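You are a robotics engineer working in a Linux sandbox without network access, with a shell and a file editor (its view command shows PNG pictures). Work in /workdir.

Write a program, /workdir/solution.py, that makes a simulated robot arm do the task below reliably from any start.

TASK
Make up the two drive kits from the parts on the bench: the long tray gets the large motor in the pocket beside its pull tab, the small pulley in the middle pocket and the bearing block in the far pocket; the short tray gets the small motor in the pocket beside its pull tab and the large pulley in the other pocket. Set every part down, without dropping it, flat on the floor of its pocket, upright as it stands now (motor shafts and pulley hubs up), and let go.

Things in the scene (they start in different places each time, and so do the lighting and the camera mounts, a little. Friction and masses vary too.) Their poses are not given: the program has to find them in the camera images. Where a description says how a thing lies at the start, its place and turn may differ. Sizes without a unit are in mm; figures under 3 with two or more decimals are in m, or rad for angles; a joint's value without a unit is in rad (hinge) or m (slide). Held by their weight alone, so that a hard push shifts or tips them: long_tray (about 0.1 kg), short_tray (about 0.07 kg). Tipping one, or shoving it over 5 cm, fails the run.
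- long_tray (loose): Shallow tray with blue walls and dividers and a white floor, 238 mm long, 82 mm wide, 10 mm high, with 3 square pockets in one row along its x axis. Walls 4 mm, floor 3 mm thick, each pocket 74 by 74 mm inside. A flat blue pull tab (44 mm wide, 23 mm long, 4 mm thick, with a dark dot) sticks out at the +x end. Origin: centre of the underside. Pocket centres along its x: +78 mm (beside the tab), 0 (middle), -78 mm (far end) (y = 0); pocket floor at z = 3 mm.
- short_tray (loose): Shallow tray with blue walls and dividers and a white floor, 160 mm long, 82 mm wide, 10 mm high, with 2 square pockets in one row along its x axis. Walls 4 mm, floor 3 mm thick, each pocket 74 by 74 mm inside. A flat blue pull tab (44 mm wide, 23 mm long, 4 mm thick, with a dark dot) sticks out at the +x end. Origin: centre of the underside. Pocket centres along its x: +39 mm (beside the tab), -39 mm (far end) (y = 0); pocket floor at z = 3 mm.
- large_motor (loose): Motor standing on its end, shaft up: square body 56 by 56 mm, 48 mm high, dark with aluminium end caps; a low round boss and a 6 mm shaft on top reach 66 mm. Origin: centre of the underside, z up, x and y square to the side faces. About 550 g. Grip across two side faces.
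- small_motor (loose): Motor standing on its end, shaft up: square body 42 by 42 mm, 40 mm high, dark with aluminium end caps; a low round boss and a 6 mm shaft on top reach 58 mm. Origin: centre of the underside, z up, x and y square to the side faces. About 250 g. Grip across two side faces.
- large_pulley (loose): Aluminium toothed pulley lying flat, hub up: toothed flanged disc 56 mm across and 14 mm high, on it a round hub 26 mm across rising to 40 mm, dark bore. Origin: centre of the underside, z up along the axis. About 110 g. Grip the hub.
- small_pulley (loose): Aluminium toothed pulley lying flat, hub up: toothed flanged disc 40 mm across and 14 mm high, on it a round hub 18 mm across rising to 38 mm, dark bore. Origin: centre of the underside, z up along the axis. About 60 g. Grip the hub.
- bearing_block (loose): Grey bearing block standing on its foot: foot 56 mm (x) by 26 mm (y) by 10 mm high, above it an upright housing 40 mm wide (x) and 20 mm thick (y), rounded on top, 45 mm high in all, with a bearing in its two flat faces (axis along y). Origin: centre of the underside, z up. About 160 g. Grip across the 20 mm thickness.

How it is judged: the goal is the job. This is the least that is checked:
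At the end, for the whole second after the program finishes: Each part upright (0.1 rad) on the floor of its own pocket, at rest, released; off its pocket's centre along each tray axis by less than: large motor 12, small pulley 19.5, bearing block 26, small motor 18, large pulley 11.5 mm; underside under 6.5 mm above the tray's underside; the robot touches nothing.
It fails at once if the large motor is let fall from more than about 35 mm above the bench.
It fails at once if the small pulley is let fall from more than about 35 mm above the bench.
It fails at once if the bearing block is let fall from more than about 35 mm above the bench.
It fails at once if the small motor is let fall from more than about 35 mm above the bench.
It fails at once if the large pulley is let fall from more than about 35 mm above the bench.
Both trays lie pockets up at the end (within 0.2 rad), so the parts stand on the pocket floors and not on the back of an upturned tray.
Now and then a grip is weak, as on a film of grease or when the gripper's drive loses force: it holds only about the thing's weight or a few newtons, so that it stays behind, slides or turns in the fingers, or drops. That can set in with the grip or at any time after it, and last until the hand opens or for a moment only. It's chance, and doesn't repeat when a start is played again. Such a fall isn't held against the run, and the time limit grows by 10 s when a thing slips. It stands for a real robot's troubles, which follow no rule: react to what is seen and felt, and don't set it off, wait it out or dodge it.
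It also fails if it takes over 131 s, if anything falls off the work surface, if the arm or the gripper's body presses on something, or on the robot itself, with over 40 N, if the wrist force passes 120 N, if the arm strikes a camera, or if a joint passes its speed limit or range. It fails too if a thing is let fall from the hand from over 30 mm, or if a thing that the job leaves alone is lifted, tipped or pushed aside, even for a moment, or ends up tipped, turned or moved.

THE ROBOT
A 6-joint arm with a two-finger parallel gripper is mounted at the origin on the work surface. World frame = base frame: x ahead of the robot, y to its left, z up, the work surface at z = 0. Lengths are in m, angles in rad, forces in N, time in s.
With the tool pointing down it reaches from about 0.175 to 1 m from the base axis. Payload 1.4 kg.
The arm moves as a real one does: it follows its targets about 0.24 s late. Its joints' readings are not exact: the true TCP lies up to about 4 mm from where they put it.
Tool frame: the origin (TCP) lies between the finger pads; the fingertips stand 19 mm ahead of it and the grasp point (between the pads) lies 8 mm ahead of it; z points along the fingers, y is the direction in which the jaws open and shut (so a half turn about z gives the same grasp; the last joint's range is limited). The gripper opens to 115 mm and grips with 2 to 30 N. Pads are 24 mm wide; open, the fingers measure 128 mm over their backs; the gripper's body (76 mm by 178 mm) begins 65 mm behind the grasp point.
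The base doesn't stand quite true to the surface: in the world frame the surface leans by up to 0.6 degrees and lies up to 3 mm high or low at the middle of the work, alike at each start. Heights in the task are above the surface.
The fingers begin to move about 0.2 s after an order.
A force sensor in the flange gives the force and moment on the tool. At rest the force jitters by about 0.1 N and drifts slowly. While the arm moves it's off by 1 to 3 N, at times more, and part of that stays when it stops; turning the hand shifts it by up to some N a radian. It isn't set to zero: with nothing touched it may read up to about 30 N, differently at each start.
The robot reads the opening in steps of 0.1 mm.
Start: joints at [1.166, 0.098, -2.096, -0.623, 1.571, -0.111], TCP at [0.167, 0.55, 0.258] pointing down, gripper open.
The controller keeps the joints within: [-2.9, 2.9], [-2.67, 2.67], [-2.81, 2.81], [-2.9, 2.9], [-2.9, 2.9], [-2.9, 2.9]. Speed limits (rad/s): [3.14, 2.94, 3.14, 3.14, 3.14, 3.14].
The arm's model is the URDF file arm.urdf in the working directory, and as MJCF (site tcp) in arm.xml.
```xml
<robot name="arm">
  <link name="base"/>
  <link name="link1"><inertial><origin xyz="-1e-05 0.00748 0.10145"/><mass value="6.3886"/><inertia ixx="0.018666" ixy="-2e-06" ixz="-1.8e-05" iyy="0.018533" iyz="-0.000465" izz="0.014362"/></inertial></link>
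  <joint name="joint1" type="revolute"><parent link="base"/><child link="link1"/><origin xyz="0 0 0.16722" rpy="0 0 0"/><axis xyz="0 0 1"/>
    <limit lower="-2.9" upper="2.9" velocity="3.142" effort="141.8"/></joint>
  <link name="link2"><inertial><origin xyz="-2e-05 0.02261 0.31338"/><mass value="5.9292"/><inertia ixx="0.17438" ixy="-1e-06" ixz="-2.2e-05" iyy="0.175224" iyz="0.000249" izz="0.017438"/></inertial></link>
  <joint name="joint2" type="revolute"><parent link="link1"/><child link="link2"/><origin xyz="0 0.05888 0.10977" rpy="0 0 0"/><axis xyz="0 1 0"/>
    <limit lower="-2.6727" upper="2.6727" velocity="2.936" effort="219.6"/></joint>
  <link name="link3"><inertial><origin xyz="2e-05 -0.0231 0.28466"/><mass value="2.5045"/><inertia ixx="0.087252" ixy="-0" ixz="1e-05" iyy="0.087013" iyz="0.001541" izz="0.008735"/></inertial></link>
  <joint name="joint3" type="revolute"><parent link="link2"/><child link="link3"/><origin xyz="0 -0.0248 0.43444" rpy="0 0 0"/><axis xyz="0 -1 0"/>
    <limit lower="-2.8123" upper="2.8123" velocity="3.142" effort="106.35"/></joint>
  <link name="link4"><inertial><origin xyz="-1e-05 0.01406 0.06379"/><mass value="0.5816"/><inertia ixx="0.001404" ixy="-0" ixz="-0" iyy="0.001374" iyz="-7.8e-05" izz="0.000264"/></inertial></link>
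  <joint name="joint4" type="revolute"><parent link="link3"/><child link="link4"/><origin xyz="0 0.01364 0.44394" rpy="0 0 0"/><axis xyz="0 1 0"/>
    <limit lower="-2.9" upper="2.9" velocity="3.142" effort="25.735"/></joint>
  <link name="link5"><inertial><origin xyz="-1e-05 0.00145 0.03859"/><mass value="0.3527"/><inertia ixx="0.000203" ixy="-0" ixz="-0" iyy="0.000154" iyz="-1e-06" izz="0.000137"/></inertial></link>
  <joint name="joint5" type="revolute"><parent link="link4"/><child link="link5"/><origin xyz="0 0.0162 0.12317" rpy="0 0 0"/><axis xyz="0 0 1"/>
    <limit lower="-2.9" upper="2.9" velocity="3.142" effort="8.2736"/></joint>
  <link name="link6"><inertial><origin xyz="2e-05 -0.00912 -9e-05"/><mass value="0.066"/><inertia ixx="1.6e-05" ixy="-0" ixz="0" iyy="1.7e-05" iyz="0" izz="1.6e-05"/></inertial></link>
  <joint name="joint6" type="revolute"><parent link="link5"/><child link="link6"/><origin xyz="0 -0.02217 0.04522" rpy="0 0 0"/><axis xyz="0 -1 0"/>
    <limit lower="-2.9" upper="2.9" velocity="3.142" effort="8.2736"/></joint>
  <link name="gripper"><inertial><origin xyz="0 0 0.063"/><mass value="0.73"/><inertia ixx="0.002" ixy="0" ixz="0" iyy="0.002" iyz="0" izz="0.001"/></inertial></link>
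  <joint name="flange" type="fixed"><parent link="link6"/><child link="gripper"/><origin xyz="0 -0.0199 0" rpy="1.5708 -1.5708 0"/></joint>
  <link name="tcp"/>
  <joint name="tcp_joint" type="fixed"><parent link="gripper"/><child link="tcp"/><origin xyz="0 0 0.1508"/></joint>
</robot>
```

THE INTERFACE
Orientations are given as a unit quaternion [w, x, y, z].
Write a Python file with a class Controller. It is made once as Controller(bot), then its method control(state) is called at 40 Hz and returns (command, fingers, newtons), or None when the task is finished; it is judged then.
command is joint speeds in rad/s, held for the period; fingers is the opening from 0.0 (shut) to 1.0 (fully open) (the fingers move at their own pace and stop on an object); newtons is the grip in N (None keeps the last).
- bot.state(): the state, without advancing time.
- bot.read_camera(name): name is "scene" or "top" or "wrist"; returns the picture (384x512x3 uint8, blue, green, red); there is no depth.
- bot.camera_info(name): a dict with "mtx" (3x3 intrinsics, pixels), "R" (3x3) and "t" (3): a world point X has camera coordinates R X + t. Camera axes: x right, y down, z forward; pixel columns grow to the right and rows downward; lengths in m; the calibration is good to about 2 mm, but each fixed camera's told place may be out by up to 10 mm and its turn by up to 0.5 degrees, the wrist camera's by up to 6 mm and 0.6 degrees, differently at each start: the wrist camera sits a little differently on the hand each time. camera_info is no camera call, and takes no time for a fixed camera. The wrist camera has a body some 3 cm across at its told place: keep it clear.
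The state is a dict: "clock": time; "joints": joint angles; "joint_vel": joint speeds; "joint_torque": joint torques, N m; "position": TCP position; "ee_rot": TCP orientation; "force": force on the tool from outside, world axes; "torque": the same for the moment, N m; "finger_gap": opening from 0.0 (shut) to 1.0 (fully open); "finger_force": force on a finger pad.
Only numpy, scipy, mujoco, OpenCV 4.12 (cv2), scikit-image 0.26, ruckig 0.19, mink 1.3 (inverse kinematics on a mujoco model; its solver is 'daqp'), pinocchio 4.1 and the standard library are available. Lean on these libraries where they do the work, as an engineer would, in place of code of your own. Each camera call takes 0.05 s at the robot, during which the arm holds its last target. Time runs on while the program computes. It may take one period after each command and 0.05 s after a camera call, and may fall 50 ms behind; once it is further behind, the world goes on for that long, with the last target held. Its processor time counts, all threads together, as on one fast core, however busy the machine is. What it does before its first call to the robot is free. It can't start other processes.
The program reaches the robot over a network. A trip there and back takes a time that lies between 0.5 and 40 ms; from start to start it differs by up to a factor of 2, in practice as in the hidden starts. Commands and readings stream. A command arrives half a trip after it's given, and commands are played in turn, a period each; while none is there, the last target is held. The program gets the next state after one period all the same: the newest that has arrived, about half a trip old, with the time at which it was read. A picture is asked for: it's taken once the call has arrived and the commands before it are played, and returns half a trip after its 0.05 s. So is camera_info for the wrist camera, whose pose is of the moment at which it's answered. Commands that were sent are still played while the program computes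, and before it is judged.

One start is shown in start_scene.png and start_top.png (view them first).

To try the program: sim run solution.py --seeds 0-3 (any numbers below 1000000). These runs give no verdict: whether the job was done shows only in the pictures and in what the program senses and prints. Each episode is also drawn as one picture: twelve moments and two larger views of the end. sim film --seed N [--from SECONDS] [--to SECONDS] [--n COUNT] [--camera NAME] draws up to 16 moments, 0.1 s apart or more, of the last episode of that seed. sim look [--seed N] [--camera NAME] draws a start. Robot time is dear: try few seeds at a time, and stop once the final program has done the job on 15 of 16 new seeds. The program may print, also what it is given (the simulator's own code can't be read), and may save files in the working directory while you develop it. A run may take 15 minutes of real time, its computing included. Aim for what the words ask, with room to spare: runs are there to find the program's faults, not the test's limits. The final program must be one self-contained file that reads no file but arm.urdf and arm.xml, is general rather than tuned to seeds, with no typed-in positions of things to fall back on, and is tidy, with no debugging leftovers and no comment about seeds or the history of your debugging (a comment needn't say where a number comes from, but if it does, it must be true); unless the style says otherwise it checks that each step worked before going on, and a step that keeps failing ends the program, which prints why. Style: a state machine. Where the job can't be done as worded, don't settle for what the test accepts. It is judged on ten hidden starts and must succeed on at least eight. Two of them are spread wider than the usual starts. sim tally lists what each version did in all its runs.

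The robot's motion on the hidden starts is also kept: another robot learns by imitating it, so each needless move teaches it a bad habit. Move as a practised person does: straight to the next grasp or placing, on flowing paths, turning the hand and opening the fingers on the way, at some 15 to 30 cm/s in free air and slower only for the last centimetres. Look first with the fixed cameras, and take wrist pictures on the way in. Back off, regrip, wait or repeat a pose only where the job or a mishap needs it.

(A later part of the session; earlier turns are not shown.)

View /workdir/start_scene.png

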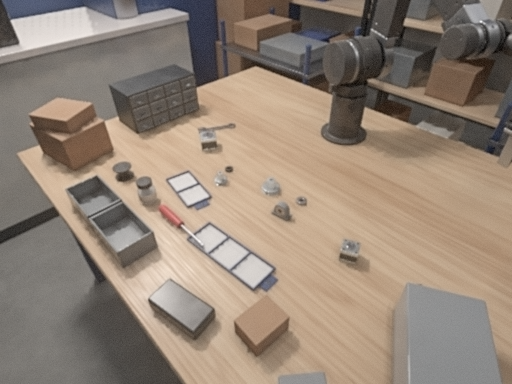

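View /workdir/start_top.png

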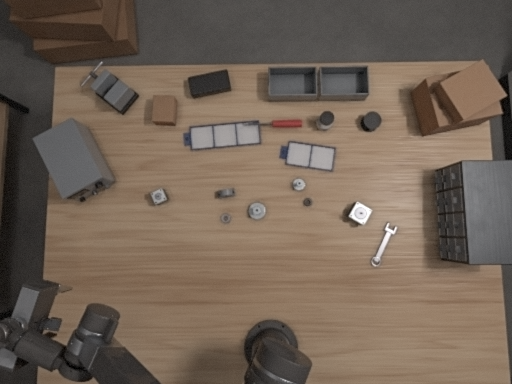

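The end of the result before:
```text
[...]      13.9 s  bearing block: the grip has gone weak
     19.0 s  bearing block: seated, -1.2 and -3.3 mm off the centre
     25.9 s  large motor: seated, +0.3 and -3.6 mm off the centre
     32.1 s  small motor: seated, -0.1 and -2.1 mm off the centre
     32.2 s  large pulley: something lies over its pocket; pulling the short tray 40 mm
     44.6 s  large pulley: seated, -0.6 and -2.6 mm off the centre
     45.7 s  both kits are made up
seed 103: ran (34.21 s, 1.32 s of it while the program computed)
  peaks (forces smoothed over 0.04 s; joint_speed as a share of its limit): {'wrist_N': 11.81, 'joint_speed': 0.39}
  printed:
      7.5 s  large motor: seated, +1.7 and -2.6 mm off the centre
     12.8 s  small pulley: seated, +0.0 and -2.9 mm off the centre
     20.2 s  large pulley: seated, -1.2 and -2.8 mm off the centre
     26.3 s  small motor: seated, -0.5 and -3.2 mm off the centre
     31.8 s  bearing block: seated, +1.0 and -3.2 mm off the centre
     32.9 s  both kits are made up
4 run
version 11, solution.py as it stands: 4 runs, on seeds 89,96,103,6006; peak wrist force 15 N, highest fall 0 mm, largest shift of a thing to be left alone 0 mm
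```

```bash
cd /workdir && sim film --seed 6006 --from 10.6 --to 14.4 --n 12 --camera wrist; sim run solution.py --seeds 7000-7003 | grep -v drawn; sim tally | tail -1
```

View /workdir/pics/part_12_6006.png

```text
picture: /workdir/pics/part_12_6006.png
seed 7000: ran (36.43 s, 0.83 s of it while the program computed)
  peaks (forces smoothed over 0.04 s; joint_speed as a share of its limit): {'wrist_N': 14.14, 'joint_speed': 0.42}
  printed:
      8.6 s  large pulley: seated, -1.2 and -2.8 mm off the centre
     14.4 s  small pulley: seated, +1.0 and -2.7 mm off the centre
     20.6 s  small motor: seated, -0.9 and -4.0 mm off the centre
     27.8 s  bearing block: seated, +1.1 and -5.2 mm off the centre
     34.0 s  large motor: seated, +1.7 and -2.0 mm off the centre
     35.1 s  both kits are made up
seed 7001: ran (36.2 s, 0.7 s of it while the program computed)
  peaks (forces smoothed over 0.04 s; joint_speed as a share of its limit): {'wrist_N': 10.97, 'joint_speed': 0.34}
  printed:
      8.3 s  small motor: seated, -0.6 and -2.9 mm off the centre
     15.6 s  bearing block: seated, +0.1 and -3.8 mm off the centre
     21.5 s  small pulley: seated, -0.4 and -3.5 mm off the centre
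     27.5 s  large pulley: seated, -0.5 and -1.5 mm off the centre
     33.8 s  large motor: seated, +0.2 and -3.1 mm off the centre
     34.9 s  both kits are made up
seed 7002: ran (36.37 s, 0.79 s of it while the program computed)
  peaks (forces smoothed over 0.04 s; joint_speed as a share of its limit): {'wrist_N': 10.21, 'joint_speed': 0.33}
  printed:
      7.7 s  small pulley: seated, +0.3 and -3.4 mm off the centre
     13.5 s  bearing block: seated, +0.5 and -2.6 mm off the centre
     20.4 s  small motor: seated, -0.1 and -3.1 mm off the centre
     25.9 s  large pulley: seated, -1.4 and -3.0 mm off the centre
     34.0 s  large motor: seated, +0.4 and -2.4 mm off the centre
     35.1 s  both kits are made up
seed 7003: ran (34.3 s, 1.04 s of it while the program computed)
  peaks (forces smoothed over 0.04 s; joint_speed as a share of its limit): {'wrist_N': 10.24, 'joint_speed': 0.2}
  printed:
      7.7 s  large motor: seated, +0.4 and -2.5 mm off the centre
     12.8 s  small pulley: seated, -0.1 and -4.1 mm off the centre
     18.7 s  large pulley: seated, -1.5 and -2.7 mm off the centre
     24.4 s  small motor: seated, -1.2 and -2.7 mm off the centre
     31.9 s  bearing block: seated, -1.0 and -3.9 mm off the centre
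     33.0 s  both kits are made up
4 run
version 11, solution.py as it stands: 8 runs, on seeds 89,96,103,6006,7000-7003; peak wrist force 15 N, highest fall 0 mm, largest shift of a thing to be left alone 0 mm
```

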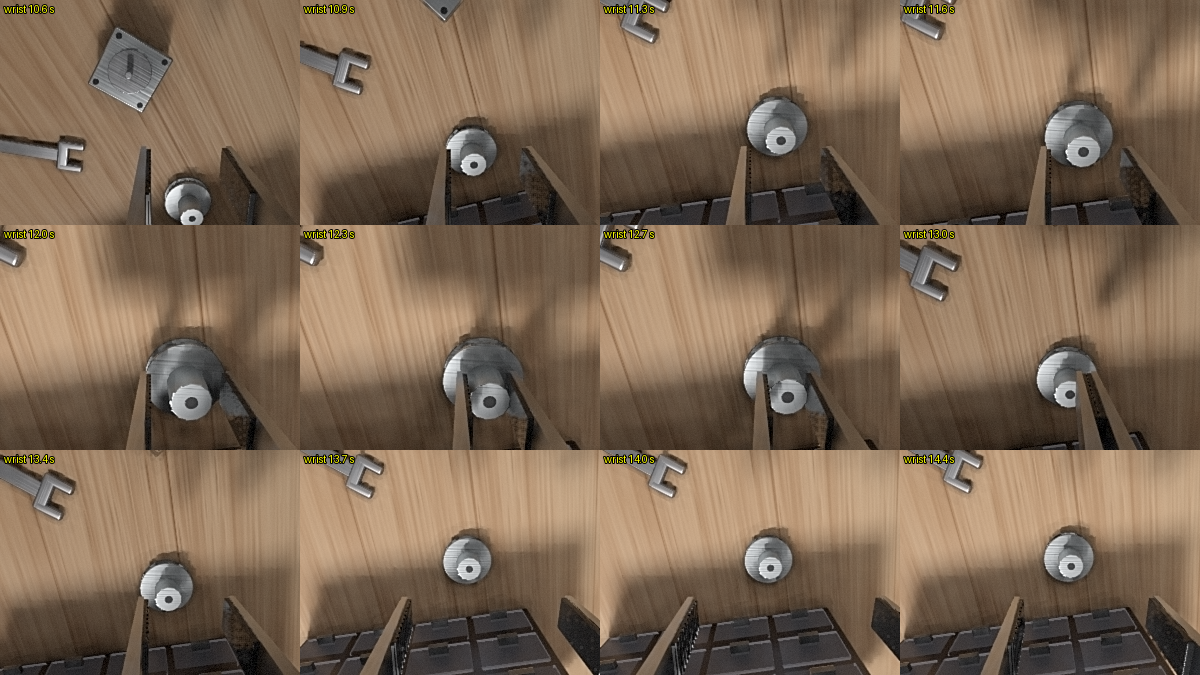

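```bash
cd /workdir && sim run solution.py --seeds 7004-7007 | grep -v drawn; sim tally | tail -1
```

```bash
cd /workdir && sim run solution.py --seeds 7008-7011 | grep -v drawn; sim tally | tail -1
```

```bash
cd /workdir && sim run solution.py --seeds 7012-7015 | grep -v drawn; sim tally | tail -1
```

```text
seed 7004: ran (34.92 s, 0.78 s of it while the program computed)
  peaks (forces smoothed over 0.04 s; joint_speed as a share of its limit): {'wrist_N': 12.54, 'joint_speed': 0.19}
  printed:
      7.3 s  bearing block: seated, +0.1 and -3.6 mm off the centre
     13.2 s  large motor: seated, +0.8 and -2.6 mm off the centre
     19.7 s  large pulley: seated, -1.3 and -2.8 mm off the centre
     26.2 s  small motor: seated, +0.0 and -3.3 mm off the centre
     32.5 s  small pulley: seated, +1.8 and -3.3 mm off the centre
     33.6 s  both kits are made up
seed 7005: ran (36.04 s, 0.79 s of it while the program computed)
  peaks (forces smoothed over 0.04 s; joint_speed as a share of its limit): {'wrist_N': 11.15, 'joint_speed': 0.47}
  printed:
      8.2 s  large pulley: seated, -0.9 and -3.8 mm off the centre
     14.3 s  small motor: seated, -0.9 and -2.9 mm off the centre
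     22.1 s  large motor: seated, +0.4 and -3.1 mm off the centre
     28.0 s  bearing block: seated, +2.0 and -2.7 mm off the centre
     33.7 s  small pulley: seated, +1.6 and -3.3 mm off the centre
     34.7 s  both kits are made up
seed 7006: ran (34.15 s, 0.75 s of it while the program computed)
  peaks (forces smoothed over 0.04 s; joint_speed as a share of its limit): {'wrist_N': 9.86, 'joint_speed': 0.4}
  printed:
      7.4 s  small pulley: seated, +1.1 and -3.2 mm off the centre
     13.3 s  bearing block: seated, +0.1 and -3.3 mm off the centre
     19.1 s  large pulley: seated, -1.0 and -2.3 mm off the centre
     25.7 s  small motor: seated, -0.3 and -3.1 mm off the centre
     31.7 s  large motor: seated, +0.7 and -2.9 mm off the centre
     32.8 s  both kits are made up
seed 7007: ran (43.11 s, 0.68 s of it while the program computed)
  peaks (forces smoothed over 0.04 s; joint_speed as a share of its limit): {'wrist_N': 15.23, 'joint_speed': 0.52}
  printed:
      8.8 s  small motor: seated, -1.7 and -3.1 mm off the centre
     14.3 s  small pulley: seated, +1.0 and -2.3 mm off the centre
     20.8 s  large pulley: seated, -1.4 and -2.6 mm off the centre
     29.3 s  large motor: seated, +0.6 and -3.4 mm off the centre
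     29.4 s  bearing block: something lies over its pocket; pulling the long tray 9 mm
     40.7 s  bearing block: seated, -0.6 and -2.9 mm off the centre
     41.8 s  both kits are made up
4 run
version 11, solution.py as it stands: 12 runs, on seeds 89,96,103,6006,7000-7007; peak wrist force 15 N, highest fall 0 mm, largest shift of a thing to be left alone 0 mm
```

```text
seed 7008: ran (34.57 s, 0.78 s of it while the program computed)
  peaks (forces smoothed over 0.04 s; joint_speed as a share of its limit): {'wrist_N': 13.94, 'joint_speed': 0.28}
  printed:
      8.3 s  small motor: seated, -0.1 and -3.0 mm off the centre
     13.7 s  large pulley: seated, +0.2 and -2.7 mm off the centre
     19.8 s  large motor: seated, -0.4 and -3.5 mm off the centre
     26.7 s  bearing block: seated, -2.2 and -2.7 mm off the centre
     32.2 s  small pulley: seated, -1.3 and -1.6 mm off the centre
     33.3 s  both kits are made up
seed 7009: ran (37.17 s, 0.92 s of it while the program computed)
  peaks (forces smoothed over 0.04 s; joint_speed as a share of its limit): {'wrist_N': 10.35, 'joint_speed': 0.54}
  printed:
      8.9 s  small pulley: seated, -0.3 and -2.1 mm off the centre
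     14.9 s  large motor: seated, -0.8 and -2.9 mm off the centre
     22.1 s  bearing block: seated, -0.4 and -1.8 mm off the centre
     29.3 s  small motor: seated, +0.7 and -3.5 mm off the centre
     34.8 s  large pulley: seated, +0.2 and -3.0 mm off the centre
     35.9 s  both kits are made up
seed 7010: ran (44.26 s, 0.72 s of it while the program computed)
  peaks (forces smoothed over 0.04 s; joint_speed as a share of its limit): {'wrist_N': 16.78, 'joint_speed': 0.2}
  printed:
      8.5 s  bearing block: seated, -1.8 and -4.0 mm off the centre
     12.1 s  large pulley: the grip has gone weak
     19.2 s  large pulley: seated, +0.2 and -3.5 mm off the centre
     22.2 s  small pulley: the grip has gone weak
     27.2 s  small pulley: seated, -1.4 and -3.9 mm off the centre
     35.0 s  small motor: seated, +0.6 and -3.3 mm off the centre
     41.9 s  large motor: seated, -0.2 and -3.1 mm off the centre
     43.0 s  both kits are made up
seed 7011: ran (36.96 s, 0.8 s of it while the program computed)
  peaks (forces smoothed over 0.04 s; joint_speed as a share of its limit): {'wrist_N': 12.29, 'joint_speed': 0.39}
  printed:
      7.5 s  small motor: seated, -0.0 and -1.7 mm off the centre
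     14.8 s  bearing block: seated, -1.6 and -4.0 mm off the centre
     17.2 s  large pulley: the grip has gone weak
     23.9 s  large pulley: seated, +0.2 and -4.2 mm off the centre
     29.1 s  small pulley: seated, -0.6 and -2.8 mm off the centre
     34.6 s  large motor: seated, -1.3 and -2.6 mm off the centre
     35.7 s  both kits are made up
4 run
version 11, solution.py as it stands: 16 runs, on seeds 89,96,103,6006,7000-7011; peak wrist force 17 N, highest fall 0 mm, largest shift of a thing to be left alone 0 mm
```

```text
seed 7012: ran (37.04 s, 0.73 s of it while the program computed)
  peaks (forces smoothed over 0.04 s; joint_speed as a share of its limit): {'wrist_N': 9.61, 'joint_speed': 0.35}
  printed:
      9.4 s  bearing block: seated, -1.4 and -2.8 mm off the centre
     15.8 s  large motor: seated, -0.8 and -3.6 mm off the centre
     21.8 s  small motor: seated, -0.0 and -3.2 mm off the centre
     28.6 s  small pulley: seated, -2.9 and -3.8 mm off the centre
     34.7 s  large pulley: seated, -0.2 and -3.7 mm off the centre
     35.7 s  both kits are made up
seed 7013: ran (38.39 s, 0.73 s of it while the program computed)
  peaks (forces smoothed over 0.04 s; joint_speed as a share of its limit): {'wrist_N': 13.21, 'joint_speed': 0.37}
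  printed:
      8.7 s  small pulley: seated, -0.9 and -2.9 mm off the centre
     14.1 s  bearing block: seated, -1.6 and -1.8 mm off the centre
     21.6 s  small motor: seated, +0.3 and -4.9 mm off the centre
     24.2 s  large pulley: the grip has gone weak
     29.2 s  large pulley: seated, -0.2 and -2.9 mm off the centre
     36.0 s  large motor: seated, -0.9 and -2.1 mm off the centre
     37.1 s  both kits are made up
seed 7014: ran (36.8 s, 0.68 s of it while the program computed)
  peaks (forces smoothed over 0.04 s; joint_speed as a share of its limit): {'wrist_N': 9.95, 'joint_speed': 0.26}
  printed:
      8.8 s  bearing block: seated, +0.5 and -1.9 mm off the centre
     14.8 s  small pulley: seated, -1.0 and -2.4 mm off the centre
     20.5 s  large pulley: seated, -0.3 and -3.0 mm off the centre
     27.2 s  small motor: seated, +0.6 and -3.4 mm off the centre
     34.4 s  large motor: seated, +0.4 and -2.5 mm off the centre
     35.5 s  both kits are made up
seed 7015: ran (35.95 s, 0.72 s of it while the program computed)
  peaks (forces smoothed over 0.04 s; joint_speed as a share of its limit): {'wrist_N': 9.53, 'joint_speed': 0.46}
  printed:
      7.5 s  small motor: seated, +1.7 and -2.3 mm off the centre
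     14.2 s  large pulley: seated, +1.4 and -3.5 mm off the centre
     20.1 s  small pulley: seated, -0.5 and -2.8 mm off the centre
     26.8 s  bearing block: seated, -1.6 and -2.6 mm off the centre
     33.5 s  large motor: seated, -1.8 and -2.8 mm off the centre
     34.6 s  both kits are made up
4 run
version 11, solution.py as it stands: 20 runs, on seeds 89,96,103,6006,7000-7015; peak wrist force 17 N, highest fall 0 mm, largest shift of a thing to be left alone 0 mm
```

```bash
cd /workdir && python - <<'E'
import cv2,glob,numpy as np
ims=[]
for s in range(7000,7016):
    im=cv2.imread(sorted(glob.glob(f'pics/film_*_{s}.png'))[0])
    top=cv2.resize(im[675:,600:][125:275,170:470],None,fx=1.8,fy=1.8,interpolation=cv2.INTER_CUBIC);w=cv2.resize(im[675:,:600],(360,270))
    c=cv2.convertScaleAbs(np.hstack([top,w]),alpha=1.25);cv2.putText(c,str(s),(5,20),0,.7,(255,255,0),2);ims.append(c)
cv2.imwrite('m.png',np.vstack([np.hstack(ims[i:i+2]) for i in range(0,16,2)]))
E
md5sum solution.py; awk 'length>120' solution.py | wc -l; grep -n -i -E "seed|debug|todo|open\(|pickle|import os" solution.py; grep -n "#" solution.py | grep -v -- "-----" | cut -c1-150 | head -60; sim tally
```

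View /workdir/m.png

```text
1443a1d2ef5c3997a156f6f97b6e81df  solution.py
0
31:X, Y, Z, YAW, PITCH = range(5)  # a hand place: TCP position, turn about the vertical, lean about the jaw axis
34:FINGERTIP = 0.019        # ahead of the TCP
35:PAD = 0.024              # its width
36:FINGER_ROOM = 0.010      # between each open finger and the part
37:ARM_OFFSET = 0.064       # of the hand from the plane through the base's axis in which the arm bends
39:PICTURE_AGE = 0.055      # from the exposure to the state read after the camera call
40:WRIST_TURN = 2.6         # the last joint is kept within this at a grasp or a placing
43:TURN_RADIUS = 0.16       # a turn of 1 rad is paced like a move of this length
44:WARY = 0.04              # speed of coming down where the hand may not fit
45:CREEP = 0.015            # speed of the last millimetres of setting down
46:VIEW_HEIGHT = 0.130      # TCP height at which the empty hand travels
47:CARRY_HEIGHT = 0.042     # least height of a carried part's underside
48:GLIDE_LEAD, GLIDE_TIME = 0.6, 1.0  # the glide down starts this long before a crossing ends, and lasts this long
49:TOUCH_FORCE, PUSH_FORCE, BUMP_FORCE = 3.0, 8.0, 20.0  # count as contact: creeping, near the floor, anywhere
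50:GOOD_FIT = 0.45          # share of a shape's edges that a picture must bear out
51:MAX_PULL = 0.045         # a tray may not be moved by more than 0.05
52:MAX_MISHAPS = 6          # with any one part
53:MIDDLE = np.array([0, 0, 0.022])  # roughly, of every part in its own frame
54:TOPPLED = 0.7            # a part tilted more than this lies on its side
55:DODGES = (-0.8, -0.55, -0.3, 0.3, 0.55, 0.8)  # leans of the hand that may keep its body off tall things
56:MAX_LEAN = 1.0           # of the hand, beyond which its camera would meet the bench
262:        # Points that crowd together in the image, as those of a face seen edge on do, count once.
275:    GRAIN = 0.06  # gradients weaker than this count as texture rather than as an edge
277:    hand = None   # of a wrist picture: the hand's pose when it was taken
287:        # Edge strength (0 to 1) and doubled edge angle as one complex number per pixel, at half size.
418:ON_BENCH = (0.01, 0.01, 1e-4, 1e-4, 1e-4, 0.08)     # spreads for View.fit
443:        self.width, self.opening = self.widths[Y], FULL_GAP  # of the present grasp
445:        self.overhang = np.empty((0, 3))  # points on whatever reaches over its pocket, in its tray's frame
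507:    SLENDERNESS = 1.6  # clutter is taken to be no taller than this many times its width
519:        self.errors = []          # of the first survey, wherever the wrist camera has checked it
520:        self.bias = np.zeros(3)   # their mean
575:            for axis in (0, 1):  # takes out the walls and their shadows
580:                part.tips[0] += 5 * MM  # keeps the fingers above it
628:        # Side faces that mirror the wood are missed, so a grey lid counts even where nothing shows beneath it.
630:        handles = cv2.dilate(lidded * (lidded > 0.12), disc(5))  # furniture may have some sticking out
758:        self.plan = None  # plan[0] is the place last commanded
857:        self.wrist = None      # the wrist camera in the tool frame
858:        self.part = None       # the part being dealt with
859:        self.held = None       # its pose in the tool frame, while it is gripped
860:        self.goal = None       # the hand place being made for
1012:        slant = 0.04 * abs(arm.hand.R[:, Y] @ part.pose.R[:, Z])  # a part leaning across the jaws seems wider
1107:            yield from self.open_on_the_way(FULL_GAP)  # out of the camera's way
1228:        if pose.tilt > TOPPLED and part.square:  # a lying motor's ends differ only by the shaft
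version 1, dev/probe.py: 2 runs, on seeds 0-1; peak wrist force 1 N, highest fall 0 mm, largest shift of a thing to be left alone 0 mm
version 2, dev/snap.py: 25 runs, on seeds 12-17,32-37,52,89,109-110,143,153,155,161,167,5001,6006,6010; peak wrist force 0 N, highest fall 0 mm, largest shift of a thing to be left alone 0 mm
version 3, dev/dbg.py: 5 runs, on seeds 0-3; peak wrist force 15 N, highest fall 0 mm, largest shift of a thing to be left alone 0 mm
version 4, dev/dbg.py: 8 runs, on seeds 3,7,12,20,28,32,34; peak wrist force 43 N, highest fall 1 mm, largest shift of a thing to be left alone 0 mm
version 5, dev/drop.py: 5 runs, on seeds 5,9-10; peak wrist force 34 N, highest fall 48 mm, largest shift of a thing to be left alone 0 mm
version 6, dev/topple.py: 2 runs, on seeds 5; peak wrist force 34 N, highest fall 0 mm, largest shift of a thing to be left alone 0 mm
version 7, dev/topple.py: 1 runs, on seeds 5; peak wrist force 33 N, highest fall 2 mm, largest shift of a thing to be left alone 0 mm
version 8, dev/dbg.py: 11 runs, on seeds 32,41,89,110,140,143,161,5001,5003,6008; peak wrist force 57 N, highest fall 0 mm, largest shift of a thing to be left alone 1 mm
version 9, solution.py: 4 runs, on seeds 5000-5003; peak wrist force 42 N, highest fall 3 mm, largest shift of a thing to be left alone 53 mm
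version 10, solution.py: 12 runs, on seeds 6000-6011; peak wrist force 45 N, highest fall 0 mm, largest shift of a thing to be left alone 0 mm
version 11, solution.py as it stands: 20 runs, on seeds 89,96,103,6006,7000-7015; peak wrist force 17 N, highest fall 0 mm, largest shift of a thing to be left alone 0 mm
```

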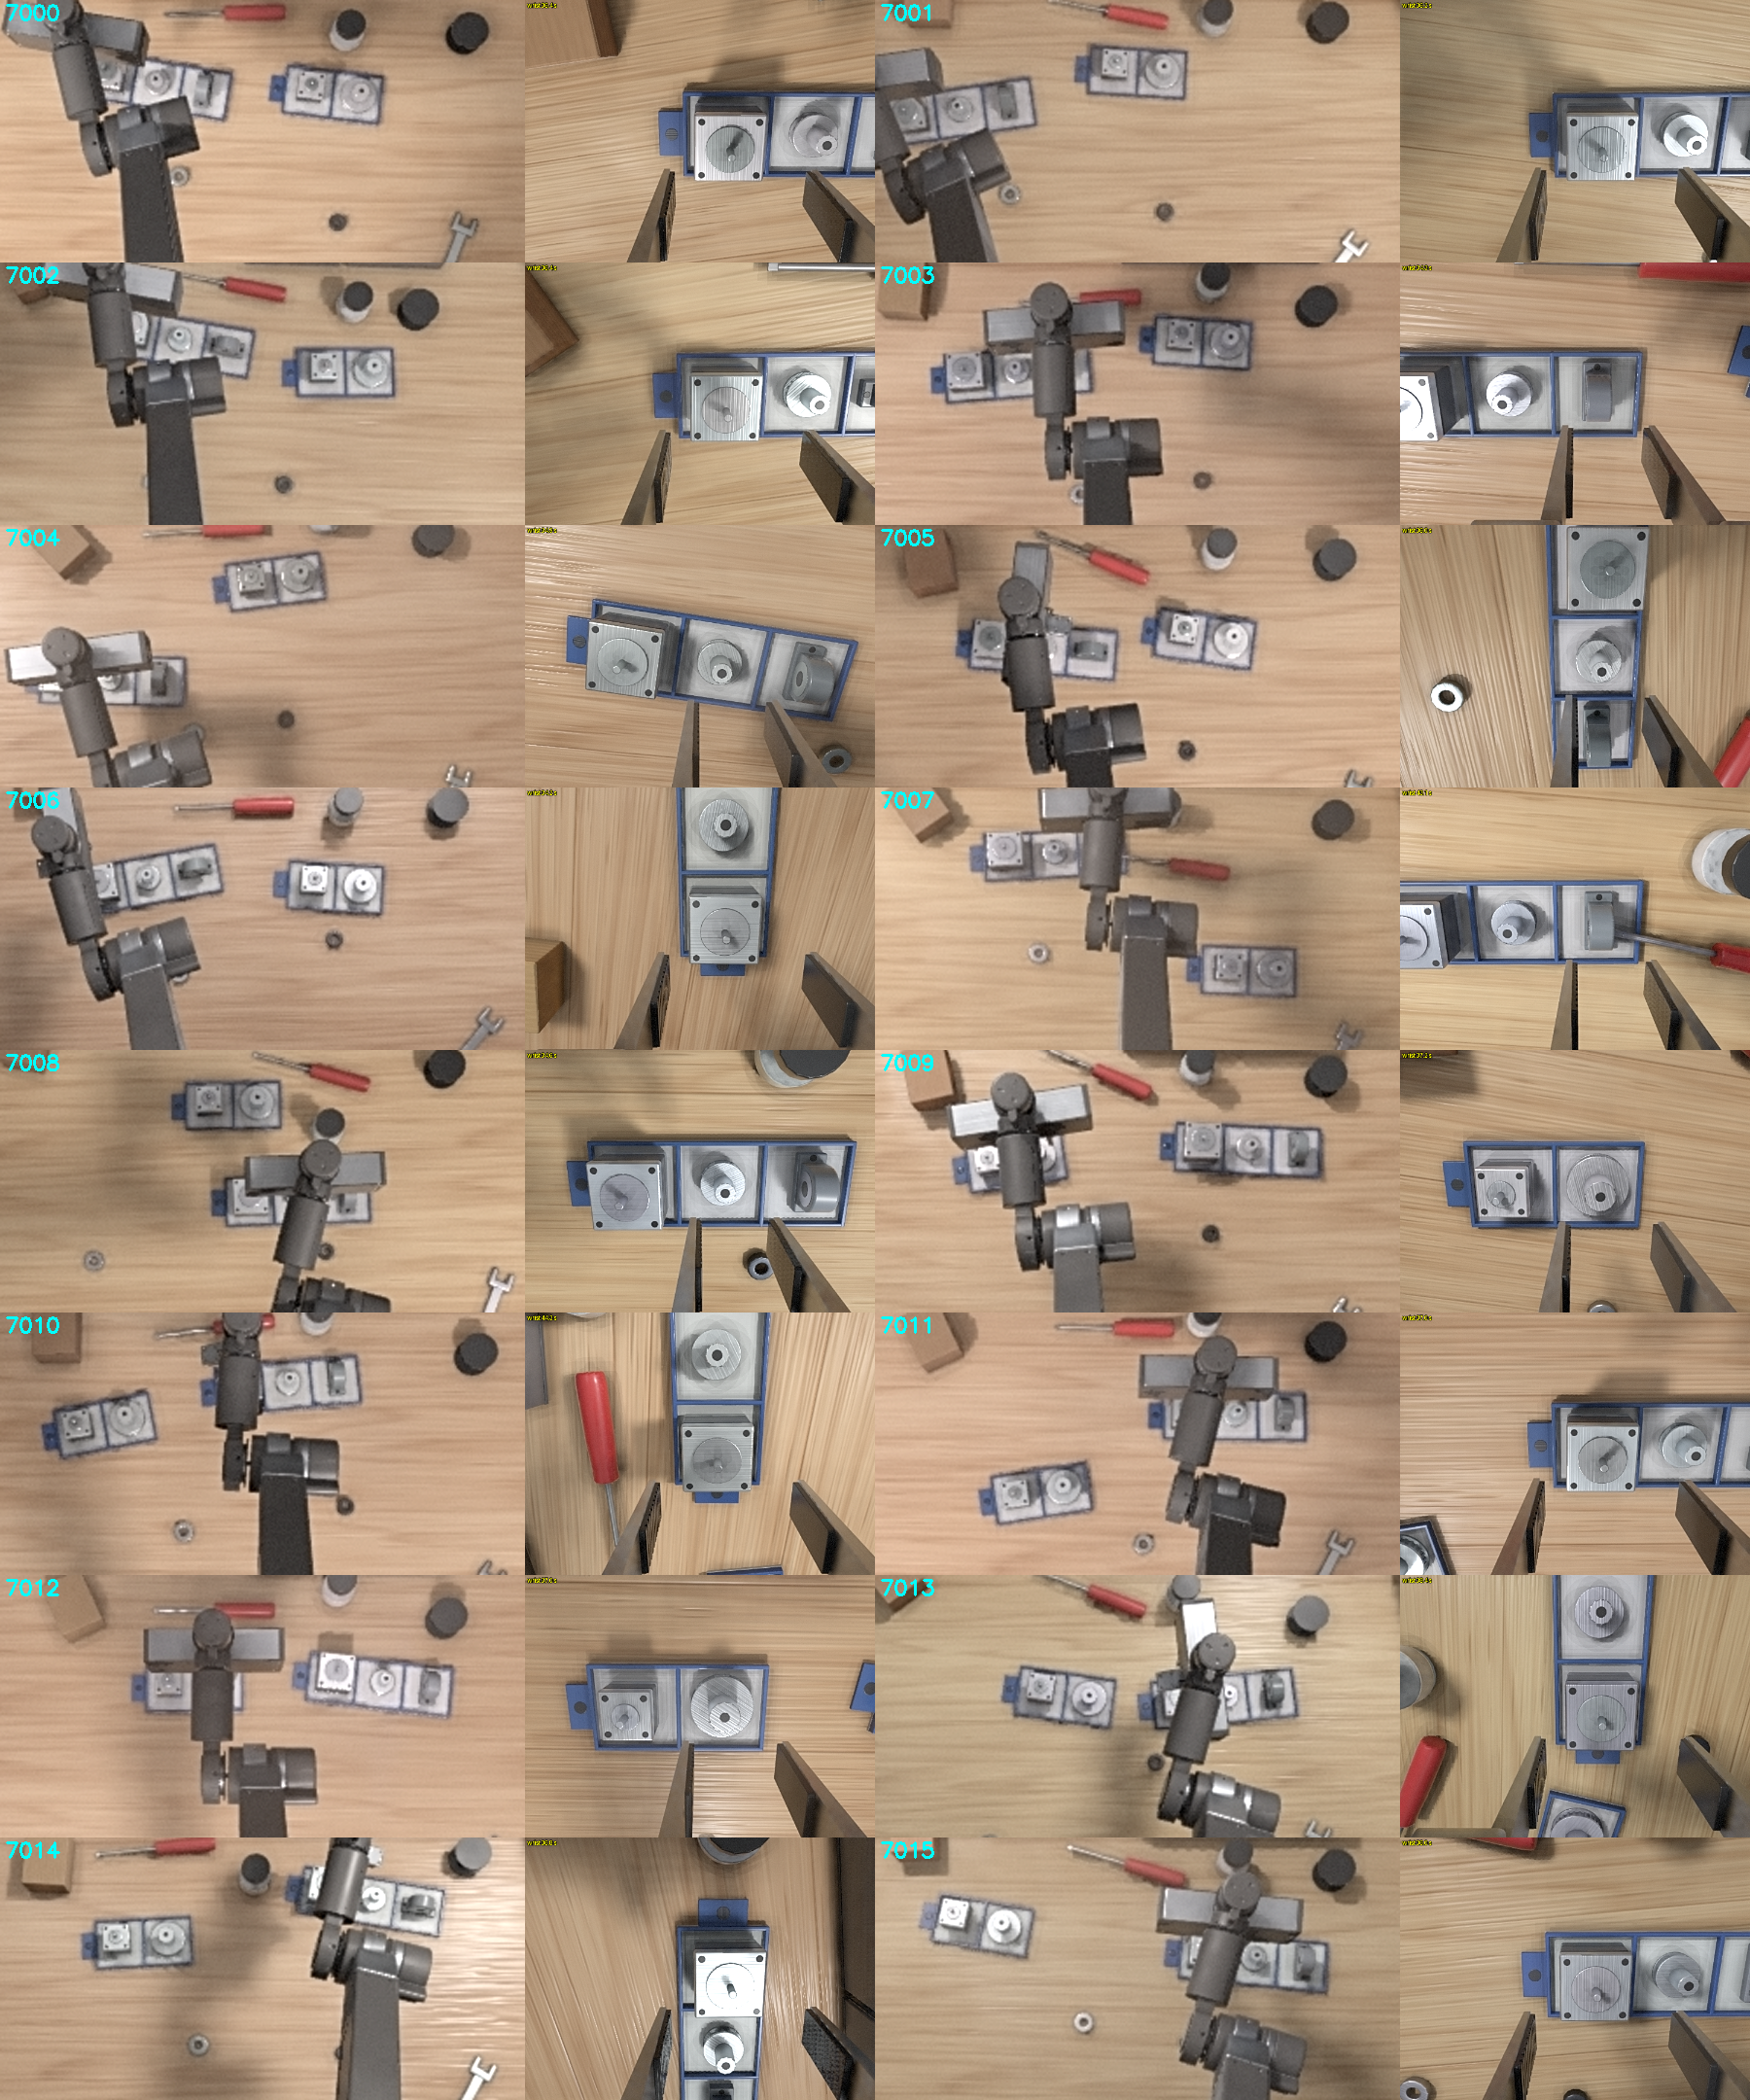

